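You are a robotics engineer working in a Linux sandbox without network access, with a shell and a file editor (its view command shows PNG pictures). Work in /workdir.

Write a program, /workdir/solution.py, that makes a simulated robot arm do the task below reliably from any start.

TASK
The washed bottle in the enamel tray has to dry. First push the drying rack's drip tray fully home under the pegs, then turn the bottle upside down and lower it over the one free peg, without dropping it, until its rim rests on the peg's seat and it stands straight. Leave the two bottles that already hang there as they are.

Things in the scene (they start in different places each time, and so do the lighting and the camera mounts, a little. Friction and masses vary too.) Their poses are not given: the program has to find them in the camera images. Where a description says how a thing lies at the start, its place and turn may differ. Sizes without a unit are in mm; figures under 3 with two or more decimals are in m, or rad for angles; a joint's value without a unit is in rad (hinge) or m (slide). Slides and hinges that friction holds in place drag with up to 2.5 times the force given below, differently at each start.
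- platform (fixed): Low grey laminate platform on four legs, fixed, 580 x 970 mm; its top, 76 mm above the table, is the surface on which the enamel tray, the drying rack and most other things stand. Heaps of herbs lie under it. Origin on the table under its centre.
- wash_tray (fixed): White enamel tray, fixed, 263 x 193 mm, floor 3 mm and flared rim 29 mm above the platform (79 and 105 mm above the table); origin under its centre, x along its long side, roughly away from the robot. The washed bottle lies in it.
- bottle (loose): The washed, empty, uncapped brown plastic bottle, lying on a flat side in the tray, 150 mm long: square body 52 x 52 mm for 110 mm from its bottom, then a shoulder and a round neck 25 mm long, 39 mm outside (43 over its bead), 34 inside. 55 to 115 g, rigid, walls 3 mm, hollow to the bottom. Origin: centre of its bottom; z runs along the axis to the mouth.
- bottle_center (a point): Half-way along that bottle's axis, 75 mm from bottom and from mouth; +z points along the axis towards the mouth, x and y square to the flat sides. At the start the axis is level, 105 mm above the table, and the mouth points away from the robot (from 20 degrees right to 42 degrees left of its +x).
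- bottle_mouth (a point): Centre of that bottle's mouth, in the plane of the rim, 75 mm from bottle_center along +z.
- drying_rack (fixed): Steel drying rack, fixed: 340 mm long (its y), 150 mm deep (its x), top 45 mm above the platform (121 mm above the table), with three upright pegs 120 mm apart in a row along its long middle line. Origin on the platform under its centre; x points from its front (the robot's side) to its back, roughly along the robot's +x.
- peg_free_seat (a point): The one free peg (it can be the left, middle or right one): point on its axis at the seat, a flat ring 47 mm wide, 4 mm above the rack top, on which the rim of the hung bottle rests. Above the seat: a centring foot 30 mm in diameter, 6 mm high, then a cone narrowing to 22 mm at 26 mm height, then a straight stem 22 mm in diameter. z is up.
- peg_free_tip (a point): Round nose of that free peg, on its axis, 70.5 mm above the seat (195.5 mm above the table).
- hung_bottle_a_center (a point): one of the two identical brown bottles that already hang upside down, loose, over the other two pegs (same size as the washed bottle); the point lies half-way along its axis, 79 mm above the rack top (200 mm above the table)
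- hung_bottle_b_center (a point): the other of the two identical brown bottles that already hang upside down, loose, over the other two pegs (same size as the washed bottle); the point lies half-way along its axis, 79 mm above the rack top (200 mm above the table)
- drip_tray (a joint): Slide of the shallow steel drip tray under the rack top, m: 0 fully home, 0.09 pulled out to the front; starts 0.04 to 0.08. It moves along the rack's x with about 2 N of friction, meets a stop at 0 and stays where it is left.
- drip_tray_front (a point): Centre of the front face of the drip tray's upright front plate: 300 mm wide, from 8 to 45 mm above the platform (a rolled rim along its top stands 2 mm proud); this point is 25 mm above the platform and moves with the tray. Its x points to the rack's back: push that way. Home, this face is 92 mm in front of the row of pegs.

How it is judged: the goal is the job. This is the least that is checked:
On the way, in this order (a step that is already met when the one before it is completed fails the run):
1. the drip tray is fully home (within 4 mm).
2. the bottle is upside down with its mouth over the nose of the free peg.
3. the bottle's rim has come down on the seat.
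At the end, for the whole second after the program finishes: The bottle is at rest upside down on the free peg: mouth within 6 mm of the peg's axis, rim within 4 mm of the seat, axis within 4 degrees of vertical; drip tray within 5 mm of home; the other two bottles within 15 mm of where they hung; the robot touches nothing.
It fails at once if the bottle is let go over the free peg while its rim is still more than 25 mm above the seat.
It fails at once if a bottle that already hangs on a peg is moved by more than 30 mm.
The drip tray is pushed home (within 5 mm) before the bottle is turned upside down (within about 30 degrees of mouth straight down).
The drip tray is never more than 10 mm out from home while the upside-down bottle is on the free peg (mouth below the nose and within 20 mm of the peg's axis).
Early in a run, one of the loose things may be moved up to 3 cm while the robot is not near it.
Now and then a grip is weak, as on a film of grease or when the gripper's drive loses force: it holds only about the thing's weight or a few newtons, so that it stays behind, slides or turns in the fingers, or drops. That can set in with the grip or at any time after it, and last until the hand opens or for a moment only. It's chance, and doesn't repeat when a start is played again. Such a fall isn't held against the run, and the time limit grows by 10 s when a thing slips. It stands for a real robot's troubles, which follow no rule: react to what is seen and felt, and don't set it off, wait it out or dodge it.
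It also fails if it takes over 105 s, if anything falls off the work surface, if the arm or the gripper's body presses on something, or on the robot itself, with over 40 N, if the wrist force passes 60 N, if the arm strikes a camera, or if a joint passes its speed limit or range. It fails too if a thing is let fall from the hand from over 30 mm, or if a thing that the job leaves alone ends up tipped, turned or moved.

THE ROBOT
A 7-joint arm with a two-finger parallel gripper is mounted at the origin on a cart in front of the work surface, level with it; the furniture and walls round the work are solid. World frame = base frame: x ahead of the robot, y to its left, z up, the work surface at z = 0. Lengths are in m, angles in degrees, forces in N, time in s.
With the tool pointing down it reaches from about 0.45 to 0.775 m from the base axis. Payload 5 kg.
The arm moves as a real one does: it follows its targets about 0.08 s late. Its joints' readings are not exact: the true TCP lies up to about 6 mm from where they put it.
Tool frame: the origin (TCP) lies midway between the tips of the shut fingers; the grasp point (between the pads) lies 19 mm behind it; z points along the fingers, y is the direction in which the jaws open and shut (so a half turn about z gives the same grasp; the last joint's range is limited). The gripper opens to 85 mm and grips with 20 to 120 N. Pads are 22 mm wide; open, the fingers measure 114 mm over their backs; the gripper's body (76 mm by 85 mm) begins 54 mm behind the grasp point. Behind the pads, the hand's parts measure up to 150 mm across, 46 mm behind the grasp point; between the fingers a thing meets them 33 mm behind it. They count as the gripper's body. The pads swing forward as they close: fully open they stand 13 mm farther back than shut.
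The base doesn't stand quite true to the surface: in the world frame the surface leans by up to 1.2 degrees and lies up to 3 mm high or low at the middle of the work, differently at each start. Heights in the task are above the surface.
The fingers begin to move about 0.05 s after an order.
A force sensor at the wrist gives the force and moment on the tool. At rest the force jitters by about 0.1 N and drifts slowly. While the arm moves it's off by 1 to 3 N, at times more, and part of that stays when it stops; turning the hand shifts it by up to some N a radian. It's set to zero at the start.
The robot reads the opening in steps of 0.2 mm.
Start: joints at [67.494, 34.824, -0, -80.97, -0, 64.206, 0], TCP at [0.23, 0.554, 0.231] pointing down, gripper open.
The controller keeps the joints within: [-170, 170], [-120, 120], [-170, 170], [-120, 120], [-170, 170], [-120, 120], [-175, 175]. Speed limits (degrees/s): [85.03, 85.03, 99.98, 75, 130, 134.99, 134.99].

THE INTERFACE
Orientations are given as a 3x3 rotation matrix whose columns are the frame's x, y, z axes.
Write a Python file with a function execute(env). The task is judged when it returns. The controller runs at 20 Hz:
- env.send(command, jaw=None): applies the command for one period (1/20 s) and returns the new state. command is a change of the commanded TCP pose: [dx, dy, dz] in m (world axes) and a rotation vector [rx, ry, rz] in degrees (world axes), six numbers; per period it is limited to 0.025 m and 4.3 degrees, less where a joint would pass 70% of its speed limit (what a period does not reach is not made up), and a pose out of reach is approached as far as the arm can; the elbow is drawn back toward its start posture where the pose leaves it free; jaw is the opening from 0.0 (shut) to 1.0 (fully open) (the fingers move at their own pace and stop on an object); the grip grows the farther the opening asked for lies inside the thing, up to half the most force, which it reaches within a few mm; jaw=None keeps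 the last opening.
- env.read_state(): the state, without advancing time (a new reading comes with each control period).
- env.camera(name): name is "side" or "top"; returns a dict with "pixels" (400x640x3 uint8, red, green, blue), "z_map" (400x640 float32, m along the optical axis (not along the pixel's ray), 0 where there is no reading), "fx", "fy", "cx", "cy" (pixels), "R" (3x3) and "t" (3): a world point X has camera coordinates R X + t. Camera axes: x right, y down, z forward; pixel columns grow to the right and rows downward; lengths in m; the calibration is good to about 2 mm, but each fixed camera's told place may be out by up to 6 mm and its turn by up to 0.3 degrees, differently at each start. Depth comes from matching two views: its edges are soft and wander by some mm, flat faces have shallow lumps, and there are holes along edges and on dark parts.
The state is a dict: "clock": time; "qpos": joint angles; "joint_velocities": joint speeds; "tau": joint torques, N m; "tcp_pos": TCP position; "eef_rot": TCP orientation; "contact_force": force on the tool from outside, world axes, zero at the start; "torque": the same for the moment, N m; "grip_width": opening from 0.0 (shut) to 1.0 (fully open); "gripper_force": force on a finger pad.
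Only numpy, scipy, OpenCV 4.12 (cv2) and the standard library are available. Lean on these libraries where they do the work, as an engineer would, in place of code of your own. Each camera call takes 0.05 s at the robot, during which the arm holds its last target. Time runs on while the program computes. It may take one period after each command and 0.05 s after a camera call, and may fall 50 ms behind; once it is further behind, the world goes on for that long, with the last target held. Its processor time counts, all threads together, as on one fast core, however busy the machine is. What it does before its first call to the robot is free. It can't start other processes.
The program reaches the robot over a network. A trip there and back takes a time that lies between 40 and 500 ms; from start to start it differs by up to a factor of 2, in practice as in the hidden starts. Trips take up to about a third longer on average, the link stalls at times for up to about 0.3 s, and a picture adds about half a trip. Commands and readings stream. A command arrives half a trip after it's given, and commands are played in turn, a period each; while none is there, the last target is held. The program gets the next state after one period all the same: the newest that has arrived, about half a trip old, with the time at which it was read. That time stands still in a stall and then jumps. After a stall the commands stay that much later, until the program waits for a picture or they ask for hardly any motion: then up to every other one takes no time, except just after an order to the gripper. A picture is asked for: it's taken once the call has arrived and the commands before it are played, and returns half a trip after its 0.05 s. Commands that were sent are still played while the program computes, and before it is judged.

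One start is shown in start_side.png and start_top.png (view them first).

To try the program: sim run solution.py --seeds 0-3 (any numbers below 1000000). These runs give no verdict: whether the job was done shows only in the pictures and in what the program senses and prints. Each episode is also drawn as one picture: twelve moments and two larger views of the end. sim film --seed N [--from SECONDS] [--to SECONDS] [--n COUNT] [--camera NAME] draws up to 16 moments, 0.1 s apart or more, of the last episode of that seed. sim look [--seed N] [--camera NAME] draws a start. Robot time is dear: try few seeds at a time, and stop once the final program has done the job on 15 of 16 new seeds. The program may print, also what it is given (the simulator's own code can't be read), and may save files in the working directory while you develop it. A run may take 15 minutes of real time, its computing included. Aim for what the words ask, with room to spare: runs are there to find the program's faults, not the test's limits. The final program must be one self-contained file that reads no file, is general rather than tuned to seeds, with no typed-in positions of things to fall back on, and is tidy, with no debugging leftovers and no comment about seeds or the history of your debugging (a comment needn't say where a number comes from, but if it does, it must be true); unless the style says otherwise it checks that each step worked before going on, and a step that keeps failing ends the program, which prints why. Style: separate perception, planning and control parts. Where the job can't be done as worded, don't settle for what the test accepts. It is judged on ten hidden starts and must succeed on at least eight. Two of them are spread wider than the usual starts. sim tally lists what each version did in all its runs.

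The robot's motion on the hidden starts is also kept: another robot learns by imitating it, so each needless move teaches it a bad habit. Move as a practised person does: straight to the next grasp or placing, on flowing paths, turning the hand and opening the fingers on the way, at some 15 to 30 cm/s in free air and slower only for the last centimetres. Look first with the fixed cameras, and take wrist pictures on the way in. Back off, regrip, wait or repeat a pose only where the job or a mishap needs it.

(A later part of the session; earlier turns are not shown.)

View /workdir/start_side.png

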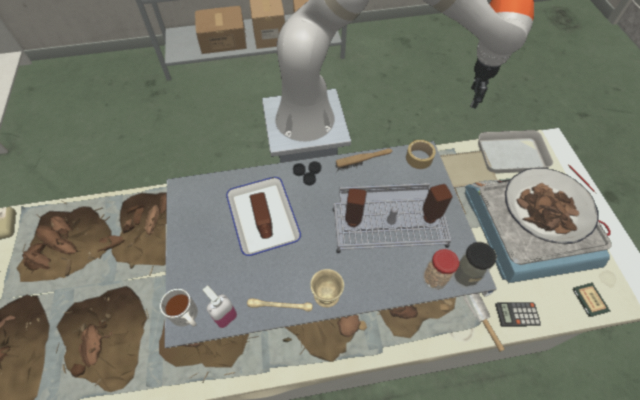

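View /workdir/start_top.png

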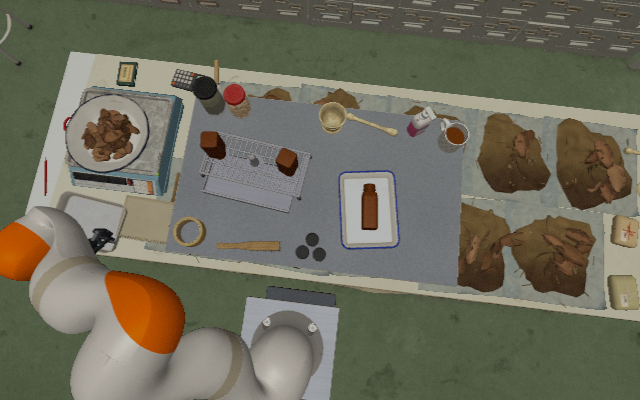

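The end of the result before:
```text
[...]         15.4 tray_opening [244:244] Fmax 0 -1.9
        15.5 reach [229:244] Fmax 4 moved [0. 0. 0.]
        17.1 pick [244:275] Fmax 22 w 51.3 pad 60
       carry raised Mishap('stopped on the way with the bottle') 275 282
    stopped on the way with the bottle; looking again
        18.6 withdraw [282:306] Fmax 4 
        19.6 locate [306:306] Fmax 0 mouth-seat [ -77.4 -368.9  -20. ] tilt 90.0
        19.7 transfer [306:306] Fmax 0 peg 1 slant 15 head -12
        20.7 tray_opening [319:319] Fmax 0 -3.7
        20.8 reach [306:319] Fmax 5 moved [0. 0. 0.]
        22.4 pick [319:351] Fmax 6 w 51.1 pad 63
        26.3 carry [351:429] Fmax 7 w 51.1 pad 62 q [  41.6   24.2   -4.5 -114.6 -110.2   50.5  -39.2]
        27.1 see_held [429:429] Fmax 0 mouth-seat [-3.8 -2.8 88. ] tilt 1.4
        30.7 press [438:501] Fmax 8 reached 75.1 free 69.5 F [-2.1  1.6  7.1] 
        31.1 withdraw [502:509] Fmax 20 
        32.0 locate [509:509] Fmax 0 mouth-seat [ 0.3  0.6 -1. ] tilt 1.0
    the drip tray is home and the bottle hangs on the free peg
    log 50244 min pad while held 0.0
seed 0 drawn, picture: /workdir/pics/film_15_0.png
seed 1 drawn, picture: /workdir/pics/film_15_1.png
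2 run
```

```bash
cd /workdir; cat > show.py <<'E'
import numpy as np,pickle,sys
np.set_printoptions(precision=1,suppress=True,linewidth=220)
L,P=pickle.load(open('log/r%s.pkl'%sys.argv[1],'rb'))
for a in sys.argv[2:]:
  a=[int(x) for x in a.split(':')]
  for i in range(*a):
    c,j,s=L[i]; print(i,'%.2f'%s['clock'],c[:3]*1e3,'' if j is None else '%.2f'%j,s['tcp_pos']*1e3,s['contact_force'],np.round(s['torque']*100),'w %.1f g %.1f'%(s['grip_width']*85,s['gripper_force']))
  print()
E
python3 show.py 60725 44:136:2 212:238 387:467:2; python3 show.py 50244 186:206 455:509:2
```

View /workdir/pics/film_15_1.png

```text
44 3.51 [ 2.  -0.4 -0.5] 0.00 [385.2 266.1 133.7] [ 1.3 -0.9 -0.7] [-6. -3. -1.] w 0.0 g 0.0
46 3.62 [ 1.9 -0.4 -0.3] 0.00 [387.  265.7 122.4] [ 0.  -1.3 -1.7] [-4. -1. -1.] w 0.0 g 0.0
48 3.76 [ 2.9 -0.6 -0. ]  [391.7 264.9 113.9] [ 1.  -1.2 -0.2] [-5. -3. -1.] w 0.0 g 0.0
50 3.80 [ 2.9 -0.6 -0. ]  [393.5 264.5 112.3] [ 1.1 -1.4 -0.1] [-5. -3. -1.] w 0.0 g 0.0
52 3.96 [ 2.9 -0.6 -0. ]  [400.1 263.3 109.6] [ 0.7 -0.7 -0.3] [-5. -3. -1.] w 0.0 g 0.0
54 4.07 [ 2.9 -0.6 -0. ]  [405.2 262.3 109.2] [ 0.7 -1.2  0.8] [-4. -2. -1.] w 0.0 g 0.0
56 4.12 [ 2.9 -0.6 -0. ]  [408.6 261.6 109.2] [ 0.9 -1.9 -0.3] [-5. -3. -1.] w 0.0 g 0.0
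58 4.27 [ 2.9 -0.6 -0. ]  [416.7 260.  109.1] [-2.  -0.3  2. ] [19. 61.  1.] w 0.0 g 1.7
60 4.34 [ 2.6 -0.5 -0. ]  [421.1 259.2 109.1] [-2.7 -0.   1.4] [21. 60.  0.] w 0.0 g 1.7
62 4.45 [ 2.3 -0.4 -0. ]  [427.5 257.9 109.1] [-1.9  1.   2. ] [28. 57.  1.] w 0.0 g 1.7
64 4.56 [ 1.9 -0.4 -0. ]  [433.3 256.8 109.1] [-2.   1.6  2.4] [33. 57.  1.] w 0.0 g 1.7
66 4.67 [ 1.5 -0.3 -0. ]  [439.8 255.5 109. ] [-2.   0.4  2.9] [39. 52.  1.] w 0.0 g 1.7
68 4.74 [ 1.2 -0.2 -0. ]  [443.2 254.9 109. ] [-1.8  0.7  3.1] [41. 51.  2.] w 0.0 g 1.6
70 4.86 [ 0.9 -0.2 -0. ]  [448.4 253.8 109. ] [-1.5  0.9  2.5] [43. 49.  2.] w 0.0 g 1.6
72 4.95 [ 0.5 -0.1 -0. ]  [451.9 253.2 109. ] [-1.5  1.5  2.5] [44. 48.  2.] w 0.0 g 1.6
74 5.06 [ 0.3 -0.1 -0. ]  [455.2 252.5 109. ] [-1.7  1.1  2.4] [45. 46.  2.] w 0.0 g 1.5
76 5.12 [ 0.2 -0.  -0. ]  [456.6 252.2 109. ] [-2.1  1.3  2.4] [43. 47.  2.] w 0.0 g 1.5
78 5.27 [ 0.2 -0.  -0. ]  [459.3 251.7 108.9] [-1.3  0.8  2.4] [43. 46.  2.] w 0.0 g 1.5
80 5.36 [ 0.2 -0.  -0. ]  [460.2 251.5 108.9] [-1.6  1.4  2.7] [43. 45.  2.] w 0.0 g 1.5
82 5.47 [ 0.2 -0.  -0. ]  [460.8 251.4 108.9] [-1.8  1.2  2.6] [41. 45.  2.] w 0.0 g 1.5
84 5.57 [ 0.2 -0.  -0. ]  [461.3 251.3 108.9] [-1.8  1.   3. ] [41. 45.  1.] w 0.0 g 1.5
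86 5.66 [ 0.2 -0.  -0. ]  [461.7 251.2 108.9] [-1.5  1.2  2.4] [40. 46.  2.] w 0.0 g 1.5
88 5.76 [ 0.2 -0.  -0. ]  [462.2 251.1 108.9] [-1.5  0.9  2.5] [40. 45.  2.] w 0.0 g 1.5
90 5.87 [ 0.2 -0.  -0. ]  [462.5 251.  108.9] [-1.7  1.1  2.7] [40. 46.  1.] w 0.0 g 1.5
92 5.93 [ 0.2 -0.  -0. ]  [462.7 251.  108.9] [-1.5  1.3  2.9] [39. 46.  2.] w 0.0 g 1.5
94 6.07 [ 0.2 -0.  -0. ]  [463.3 250.9 108.9] [-1.7  1.2  2.7] [39. 47.  2.] w 0.0 g 1.5
96 6.17 [ 0.2 -0.  -0. ]  [463.8 250.8 108.9] [-1.9  1.1  2.8] [39. 46.  1.] w 0.0 g 1.5
98 6.26 [ 0.2 -0.  -0. ]  [464.1 250.7 108.9] [-1.8  1.   2.7] [38. 45.  2.] w 0.0 g 1.5
100 6.37 [ 0.2 -0.  -0. ]  [464.3 250.7 108.9] [-1.8  1.   2.8] [38. 45.  1.] w 0.0 g 1.5
102 6.47 [ 0.2 -0.  -0. ]  [464.8 250.6 108.9] [-1.9  0.9  2.8] [35. 46.  2.] w 0.0 g 1.5
104 6.56 [ 0.2 -0.  -0. ]  [465.2 250.5 108.9] [-2.   0.6  2.4] [37. 46.  1.] w 0.0 g 1.5
106 6.62 [ 0. -0. -0.]  [465.5 250.4 108.9] [-1.7  1.2  2.6] [38. 45.  1.] w 0.0 g 1.5
108 6.77 [ 0.2 -0.  -0. ]  [466.  250.4 108.9] [-1.8  1.   2.7] [37. 46.  1.] w 0.0 g 1.5
110 6.87 [ 0.2 -0.  -0. ]  [466.4 250.3 108.9] [-1.8  1.1  3. ] [37. 47.  2.] w 0.0 g 1.5
112 6.96 [ 0.2 -0.  -0. ]  [466.7 250.2 108.9] [-1.8  1.1  2.5] [37. 45.  2.] w 0.0 g 1.4
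114 7.04 [ 0.1 -0.  -0. ]  [466.9 250.2 108.9] [-1.9  1.1  2.9] [37. 47.  2.] w 0.0 g 1.5
116 7.15 [ 0.2 -0.  -0. ]  [467.4 250.1 108.9] [-1.8  1.2  2.9] [37. 45.  1.] w 0.0 g 1.5
118 7.22 [ 0.2 -0.  -0. ]  [467.7 250.  108.9] [-1.9  1.2  2.7] [37. 47.  1.] w 0.0 g 1.5
120 7.36 [ 0.2 -0.  -0. ]  [468.  249.9 108.9] [-6.4  2.2  5.4] [ 61. 140.   2.] w 0.0 g 4.0
122 7.47 [-1.8  0.4  0. ]  [468.1 249.9 108.8] [-9.7  3.   7.2] [ 74. 203.   3.] w 0.0 g 5.6
124 7.56 [-0.1  0.   0. ]  [468.2 249.9 108.8] [-13.3   3.7   9.5] [ 91. 276.   3.] w 0.0 g 7.5
126 7.67 [-0.7  0.1  0.2]  [468.3 249.9 108.8] [-16.7   4.4  11.4] [103. 339.   4.] w 0.0 g 9.2
128 7.77 [-1.5  0.3  0.5]  [468.1 250.  108.8] [-9.3  2.5  9.1] [ 65. 195.   3.] w 0.0 g 5.4
130 7.87 [-1.8  0.3  2.6]  [467.8 250.  108.9] [-0.2  0.4  0.9] [25. 20.  1.] w 0.0 g 0.7
132 7.97 [-1.5  0.2  6.9]  [467.4 249.9 109. ] [ 1.1 -1.1 -0.2] [-5. -5. -1.] w 0.0 g 0.0
134 8.07 [-0.2 -0.   6.2]  [465.7 250.3 109.6] [ 1.1 -0.6 -0.2] [-5. -6. -1.] w 0.0 g 0.0

212 12.43 [-0.   0.  -3.2]  [ 429.  -337.7  137.9] [-1.2 -1.3  0.1] [-73.  54.  -2.] w 85.0 g 0.0
213 12.50 [-0.  0. -2.]  [ 428.6 -338.2  128.1] [-1.  -0.6 -1.2] [-73.  55.  -3.] w 85.0 g 0.0
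214 12.55 [-0.  0. -1.]  [ 428.4 -338.4  120.8] [-0.8 -0.7 -0.4] [-74.  56.  -2.] w 85.0 g 0.0
215 12.59 [-0.   0.  -0.4]  [ 428.3 -338.6  115.1] [-0.9 -1.1 -1.5] [-75.  56.  -2.] w 85.0 g 0.0
216 12.64 [-0.   0.  -0.1]  [ 428.2 -338.6  108.9] [-1.2 -1.3 -1.4] [-76.  57.  -3.] w 85.0 g 0.0
217 12.67 [0. 0. 0.] 0.00 [ 428.1 -338.6  106.2] [-1.4 -2.2 -1.9] [-75.  58.  -2.] w 85.0 g 0.0
218 12.72 [0. 0. 0.] 0.00 [ 428.1 -338.6  101.5] [-1.  -2.2 -2. ] [-75.  58.  -3.] w 85.0 g 0.0
219 12.80 [0. 0. 0.] 0.00 [ 428.  -338.6   96.4] [-0.8 -1.4 -1.8] [-75.  57.  -3.] w 85.0 g 0.0
220 12.85 [0. 0. 0.] 0.00 [ 428.  -338.6   94.7] [-0.8 -1.7 -1.4] [-75.  57.  -2.] w 85.0 g 0.0
221 12.90 [0. 0. 0.] 0.00 [ 428.  -338.6   93.9] [-0.5 -1.6 -1.3] [-74.  56.  -2.] w 85.0 g 0.0
222 12.95 [0. 0. 0.] 0.00 [ 428.1 -338.6   93.6] [-0.6 -1.9 -0.9] [-74.  55.  -3.] w 85.0 g 0.0
223 13.00 [0. 0. 0.] 0.00 [ 428.1 -338.6   93.5] [-0.4 -1.9 -0.9] [-73.  54.  -2.] w 79.6 g 0.0
224 13.03 [0. 0. 0.] 0.00 [ 428.1 -338.6   93.4] [-0.4 -1.8 -0.7] [-73.  55.  -3.] w 75.1 g 0.0
225 13.07 [0. 0. 0.] 0.00 [ 428.1 -338.6   93.4] [-0.3 -1.8 -0.8] [-73.  55.  -3.] w 70.6 g 0.0
226 13.12 [0. 0. 0.] 0.00 [ 428.1 -338.6   93.4] [-0.4 -1.8 -0.8] [-73.  55.  -2.] w 63.7 g 0.0
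227 13.20 [0. 0. 0.] 0.00 [ 428.1 -338.6   93.5] [-6.  -6.3 20.4] [ 129. -165.   -7.] w 51.5 g 38.0
228 13.24 [ 0.  -0.   0.2]  [ 428.2 -338.6   93.7] [-1.3 -1.8  4.7] [-12.   8.  12.] w 51.1 g 61.2
229 13.29 [ 0.  -0.   0.7]  [ 428.2 -338.6   93.7] [-1.4 -2.4  6.1] [ -6. -15.   0.] w 51.1 g 61.3
230 13.35 [ 0.  -0.   1.9]  [ 428.2 -338.6   93.8] [-1.4 -2.7  6.4] [ -5. -17.  -1.] w 51.1 g 61.3
231 13.40 [ 0.  -0.   3.6]  [ 428.2 -338.6   93.8] [-1.6 -2.8  6.6] [ -4. -18.  -1.] w 51.1 g 61.3
232 13.43 [ 0.  -0.1  5.7]  [ 428.2 -338.6   93.8] [-1.8 -2.8  6.8] [ -3. -20.  -2.] w 51.1 g 61.4
233 13.48 [ 0.  -0.1  8. ]  [ 428.2 -338.7   93.8] [-1.7 -2.9  6.9] [ -3. -21.  -3.] w 51.1 g 61.4
234 13.55 [ 0.  -0.1  4.4]  [ 428.2 -338.7   93.9] [ 0.2 -2.4  1.9] [-50.   9. -17.] w 51.1 g 61.4
235 13.59 [0. 0. 0.] 0.78 [ 428.1 -338.7   94.1] [-0.4 -1.8 -2.7] [-87.  66.  -3.] w 51.1 g 61.8
236 13.64 [0. 0. 0.] 0.78 [ 428.1 -338.6   95.1] [-0.9 -1.8 -3.2] [-89.  68.  -2.] w 51.1 g 61.8
237 13.70 [0. 0. 0.] 0.78 [ 428.  -338.6   98.1] [-0.5 -1.8 -3.5] [-90.  69.  -3.] w 51.1 g 61.8

387 23.93 [-0.   0.  -2.5]  [539.6  41.9 335.9] [ 0.6 -2.   0. ] [64. 31. -3.] w 51.3 g 61.7
389 24.06 [-0.  0. -3.]  [541.6  41.5 333.9] [ 0.2 -1.5 -0.2] [64. 30. -3.] w 51.3 g 61.8
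391 24.06 [-0.  0. -3.]  [541.6  41.5 333.9] [ 0.2 -1.5 -0.2] [64. 30. -3.] w 51.3 g 61.8
393 24.06 [-0.  0. -3.]  [541.6  41.5 333.9] [ 0.2 -1.5 -0.2] [64. 30. -3.] w 51.3 g 61.8
395 24.34 [-0.  0. -3.]  [543.2  41.1 326. ] [ 0.3 -2.1  0.1] [66. 30. -3.] w 51.3 g 61.8
397 24.41 [-0.  0. -3.]  [543.3  41.1 325.9] [ 0.4 -1.7  0.2] [65. 29. -3.] w 51.3 g 61.8
399 24.54 [-0.  0. -3.]  [543.3  41.2 322. ] [ 0.3 -2.1  1.1] [64. 29. -2.] w 51.3 g 61.8
401 24.68 [-0.  0. -3.]  [543.3  41.3 314.1] [ 0.1 -1.5  0.5] [65. 30. -2.] w 51.3 g 61.8
403 24.77 [-0.   0.  -2.7]  [543.2  41.4 308.6] [-0.3 -2.2 -0.1] [65. 30. -2.] w 51.3 g 61.8
405 24.87 [-0.   0.  -2.3]  [543.2  41.4 302.6] [ 0.2 -1.6 -0.1] [65. 29. -2.] w 51.3 g 61.8
407 24.98 [-0.  0. -2.]  [543.2  41.5 296.1] [ 0.2 -2.  -0. ] [65. 29. -2.] w 51.3 g 61.8
409 25.05 [-0.   0.  -1.6]  [543.2  41.6 291.6] [ 0.6 -1.9 -0.2] [65. 29. -2.] w 51.3 g 61.8
411 25.11 [-0.   0.  -1.3]  [543.2  41.6 288.1] [ 0.3 -1.8 -0.5] [65. 29. -2.] w 51.3 g 61.8
413 25.27 [-0.   0.  -0.9]  [543.1  41.7 278.6] [ 0.4 -2.2  0.5] [66. 29. -3.] w 51.3 g 61.8
415 25.36 [-0.   0.  -0.6]  [543.1  41.8 274.5] [-0.2 -1.8  0.3] [66. 29. -2.] w 51.3 g 61.8
417 25.45 [-0.   0.  -0.3]  [543.1  41.8 270.5] [ 0.3 -1.7 -0.2] [66. 29. -2.] w 51.3 g 61.8
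419 25.56 [-0.   0.  -0.2]  [543.1  41.9 266.6] [ 0.5 -1.6 -0.3] [65. 29. -2.] w 51.3 g 61.8
421 25.66 [-0.   0.  -0.2]  [543.1  41.9 263.8] [ 0.1 -1.4 -0.1] [66. 29. -2.] w 51.3 g 61.8
423 25.76 [-0.   0.  -0.2]  [543.   42.  261.6] [ 0.3 -1.5  0.6] [66. 29. -3.] w 51.3 g 61.8
425 25.78 [-0.   0.  -0.2]  [543.   42.  261.2] [ 0.4 -1.4  0.1] [65. 29. -2.] w 51.3 g 61.8
427 25.98 [0. 0. 0.]  [543.   42.  259.2] [ 0.1 -1.8  0.3] [65. 29. -2.] w 51.3 g 61.8
429 26.08 [-0.  0. -0.]  [543.   42.  258.6] [ 0.2 -1.8  0.5] [65. 29. -2.] w 51.3 g 61.8
431 26.18 [-0.   0.  -0.2]  [543.   42.  258.2] [ 0.4 -1.7 -0. ] [65. 29. -2.] w 51.3 g 61.8
433 26.27 [-0.   0.  -0.2]  [543.   42.  257.7] [ 0.3 -1.9  0.1] [65. 29. -2.] w 51.3 g 61.8
435 26.35 [-0.   0.  -0.2]  [543.   42.  257.3] [ 0.5 -2.  -0. ] [65. 30. -2.] w 51.3 g 61.8
437 26.48 [-0.   0.  -0.1]  [543.   42.  257.2] [ 0.2 -1.9  0.1] [65. 30. -2.] w 51.3 g 61.8
439 26.53 [-0.  0. -0.]  [543.   42.  257.1] [ 0.4 -1.9  0.2] [65. 29. -3.] w 51.3 g 61.8
441 26.68 [-0.   0.  -0.1]  [543.   42.  256.7] [ 0.3 -1.6  0.2] [65. 30. -2.] w 51.3 g 61.8
443 26.78 [-0.   0.  -0.2]  [543.   42.  256.1] [ 0.3 -2.1  0.1] [65. 29. -2.] w 51.3 g 61.8
445 26.84 [-0.   0.  -0.2]  [543.   42.  255.9] [-0.  -1.9  0.2] [65. 29. -3.] w 51.3 g 61.8
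447 26.92 [-0.   0.  -0.2]  [543.   42.  255.6] [ 0.4 -1.8 -0. ] [65. 29. -2.] w 51.3 g 61.8
449 26.92 [0. 0. 0.]  [543.   42.  255.6] [ 0.4 -1.8 -0. ] [65. 29. -2.] w 51.3 g 61.8
451 27.16 [-0.   0.  -0.2]  [543.   42.  255.3] [ 0.3 -2.   0.2] [65. 29. -2.] w 51.3 g 61.8
453 27.27 [-0.   0.  -0.2]  [543.   42.  254.8] [ 0.6 -1.9 -0. ] [65. 29. -2.] w 51.3 g 61.8
455 27.34 [-0.   0.  -0.1]  [543.1  42.  254.5] [ 0.3 -1.2  6.2] [ 1. 10. -3.] w 51.3 g 62.1
457 27.44 [0. 0. 0.] 0.78 [543.2  42.  254.4] [-0.9 -0.7 14.5] [-86.   6. -12.] w 51.3 g 62.3
459 27.57 [0. 0. 0.] 0.78 [543.2  41.9 254.4] [-1.3 -0.7 16.8] [-111.   12.  -18.] w 51.3 g 62.2
461 27.68 [0. 0. 0.] 0.78 [543.2  41.9 254.3] [-2.  -0.  21.9] [-165.    4.  -23.] w 51.3 g 62.4
463 27.76 [ 0.  -0.   0.4]  [543.3  41.9 254.2] [-1.9  0.5 28.5] [-235.  -24.  -20.] w 51.3 g 62.7
465 27.88 [ 0.  -0.   2.2]  [543.3  41.9 254.3] [-2.1 -0.6 20.1] [-151.   15.  -25.] w 51.3 g 62.0

186 10.89 [0. 0. 0.] 0.00 [ 468.1 -191.7  105.7] [-0.9  0.2 -1.1] [-9. 26.  0.] w 85.0 g 0.0
187 10.94 [0. 0. 0.] 0.00 [ 468.  -191.7  100.9] [-0.5  0.8  0. ] [-9. 27. -0.] w 85.0 g 0.0
188 11.01 [0. 0. 0.] 0.00 [ 467.8 -191.7   96.4] [-1.1 -0.4 -0.9] [-9. 25. -1.] w 85.0 g 0.0
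189 11.07 [0. 0. 0.] 0.00 [ 467.8 -191.6   93.8] [-1.3 -0.1 -0.2] [-9. 26. -0.] w 85.0 g 0.0
190 11.12 [0. 0. 0.] 0.00 [ 467.8 -191.7   92.8] [-0.7  0.  -0.7] [-9. 26.  1.] w 85.0 g 0.0
191 11.15 [0. 0. 0.] 0.00 [ 467.8 -191.7   92.6] [-0.6 -0.1 -0.7] [-9. 25. -1.] w 85.0 g 0.0
192 11.20 [0. 0. 0.] 0.00 [ 467.8 -191.7   92.3] [-0.5 -0.1 -0.4] [-9. 24.  0.] w 83.5 g 0.0
193 11.25 [0. 0. 0.] 0.00 [ 467.8 -191.7   92.3] [-0.7 -0.1 -0.1] [-9. 25.  0.] w 77.3 g 0.0
194 11.33 [0. 0. 0.] 0.00 [ 467.8 -191.7   92.3] [-0.8 -0.1 -0.1] [-8. 24. -0.] w 65.9 g 0.0
195 11.39 [0. 0. 0.] 0.00 [ 467.8 -191.7   92.3] [-0.6 -0.2 -0.1] [-9. 25. -0.] w 57.5 g 0.0
196 11.44 [0. 0. 0.] 0.00 [ 467.8 -191.7   92.3] [-4.8  0.5 17.4] [31. -3. 15.] w 51.3 g 59.4
197 11.49 [ 0.  -0.   0.2]  [ 468.  -191.8   92.4] [-1.3 -0.3  4.4] [-5. -1.  1.] w 51.1 g 61.6
198 11.54 [ 0.  -0.   0.7]  [ 468.  -191.8   92.4] [-1.6 -0.1  5.1] [-8. -1.  1.] w 51.1 g 61.6
199 11.58 [ 0.  -0.   1.8]  [ 468.  -191.8   92.4] [-1.3 -0.3  5.1] [-9. -0.  0.] w 51.1 g 61.6
200 11.63 [ 0.1 -0.   3.5]  [ 468.  -191.8   92.4] [-1.5 -0.2  5.2] [-9. -0.  1.] w 51.1 g 61.6
201 11.67 [ 0.1 -0.   5.7]  [ 468.  -191.8   92.4] [-1.5 -0.4  4.9] [-9. -0.  0.] w 51.1 g 61.6
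202 11.72 [ 0.2 -0.   7.9]  [ 468.  -191.8   92.4] [-1.4 -0.4  4.8] [-9. -1.  0.] w 51.1 g 61.6
203 11.78 [ 0.2 -0.   8.1]  [ 468.  -191.8   92.5] [-0.  -0.2  0.8] [-11.   3.  -1.] w 51.1 g 62.0
204 11.83 [ 0.9 -0.1  6.9]  [ 467.8 -191.7   92.9] [-0.8 -0.2 -1.1] [-10.  32.  -0.] w 51.1 g 62.3
205 11.88 [0. 0. 0.] 0.78 [ 467.8 -191.7   94.2] [-1.3  0.1 -1.4] [-12.  34.  -1.] w 51.1 g 62.3

455 28.43 [-0.   0.  -2.5]  [620.6 208.7 294.7] [-0.9  0.7 -0.4] [ 28. 117.  -0.] w 51.1 g 62.4
457 28.52 [-0.   0.  -2.1]  [620.5 208.7 288.7] [-0.2  1.   0.2] [ 28. 116.   0.] w 51.1 g 62.4
459 28.63 [-0.   0.  -1.8]  [620.3 208.7 282.3] [-1.   0.8 -0.8] [ 28. 117.  -0.] w 51.1 g 62.4
461 28.72 [-0.   0.  -1.4]  [620.2 208.7 277.9] [-0.9  1.3 -0.3] [ 28. 117.   0.] w 51.1 g 62.4
463 28.81 [-0.   0.  -1.1]  [620.2 208.7 273.6] [-0.1  1.8 -0.6] [ 28. 117.  -0.] w 51.1 g 62.4
465 28.93 [-0.   0.  -0.7]  [620.1 208.7 268.7] [-0.9  1.3 -0.5] [ 28. 117.   0.] w 51.1 g 62.4
467 29.04 [-0.   0.  -0.4]  [620.  208.7 265.3] [-0.4  1.5 -0.9] [ 28. 117.   0.] w 51.1 g 62.3
469 29.14 [-0.   0.  -0.2]  [619.9 208.7 263. ] [-0.5  1.4 -0.8] [ 28. 116.  -0.] w 51.1 g 62.4
471 29.24 [-0.   0.  -0.2]  [619.9 208.7 261.3] [-0.9  1.8 -1. ] [ 28. 117.  -0.] w 51.1 g 62.4
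473 29.31 [-0.   0.  -0.2]  [619.9 208.7 260.6] [-1.   1.2 -0.5] [ 28. 117.   0.] w 51.1 g 62.4
475 29.44 [-0.   0.  -0.2]  [619.9 208.7 259.7] [-0.8  1.5 -0.6] [ 28. 116.   0.] w 51.1 g 62.4
477 29.52 [-0.   0.  -0.2]  [619.9 208.7 259.3] [-0.7  1.5 -0.7] [ 28. 116.  -0.] w 51.1 g 62.3
479 29.63 [-0.   0.  -0.2]  [619.9 208.7 258.7] [-0.3  1.3 -0.5] [ 28. 116.   0.] w 51.1 g 62.4
481 29.74 [-0.   0.  -0.2]  [619.8 208.8 258.2] [-0.8  1.5 -0.5] [ 28. 116.   0.] w 51.1 g 62.4
483 29.81 [-0.   0.  -0.2]  [619.8 208.7 257.8] [-0.9  1.4 -0.7] [ 28. 116.   0.] w 51.1 g 62.4
485 29.94 [-0.   0.  -0.2]  [619.8 208.8 257.3] [-0.6  1.5 -0.5] [ 28. 116.  -0.] w 51.1 g 62.4
487 30.03 [-0.   0.  -0.2]  [619.8 208.7 256.8] [-0.6  1.5 -0.6] [ 28. 117.  -0.] w 51.1 g 62.3
489 30.13 [-0.   0.  -0.2]  [619.8 208.7 256.4] [-0.7  1.5 -0.7] [ 28. 116.   1.] w 51.1 g 62.4
491 30.23 [-0.   0.  -0.2]  [619.8 208.8 255.9] [-0.7  1.3 -0.5] [ 28. 117.   0.] w 51.1 g 62.4
493 30.33 [-0.   0.  -0.2]  [619.8 208.8 255.4] [-0.8  1.4 -0.5] [ 27. 117.  -0.] w 51.1 g 62.4
495 30.44 [-0.   0.  -0.2]  [619.8 208.7 254.8] [-0.4  1.5 -0.4] [ 29. 116.   0.] w 51.1 g 62.4
497 30.53 [-0.   0.  -0.2]  [619.8 208.8 254.4] [-0.7  1.5 -0.7] [ 28. 116.  -0.] w 51.1 g 62.4
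499 30.60 [-0.   0.  -0.1]  [619.8 208.7 254.2] [-0.7  1.6  2.1] [18. 73. -1.] w 51.1 g 62.4
501 30.72 [ 0.  -0.   0.9]  [619.9 208.7 254.1] [-2.3  1.8  9. ] [ -8. -17.  -5.] w 51.1 g 62.7
503 30.82 [0. 0. 0.] 0.78 [620.  208.7 254. ] [-3.8  1.3 14. ] [-31. -86. -12.] w 51.1 g 63.0
505 30.93 [0. 0. 0.] 0.78 [620.2 208.6 253.9] [-4.4  1.4 18.7] [ -51. -150.  -17.] w 51.1 g 63.2
507 31.03 [ 0.  -0.   0.1]  [620.1 208.7 254. ] [-2.3  1.7 11.3] [-17. -63.  -4.] w 51.1 g 63.1
```

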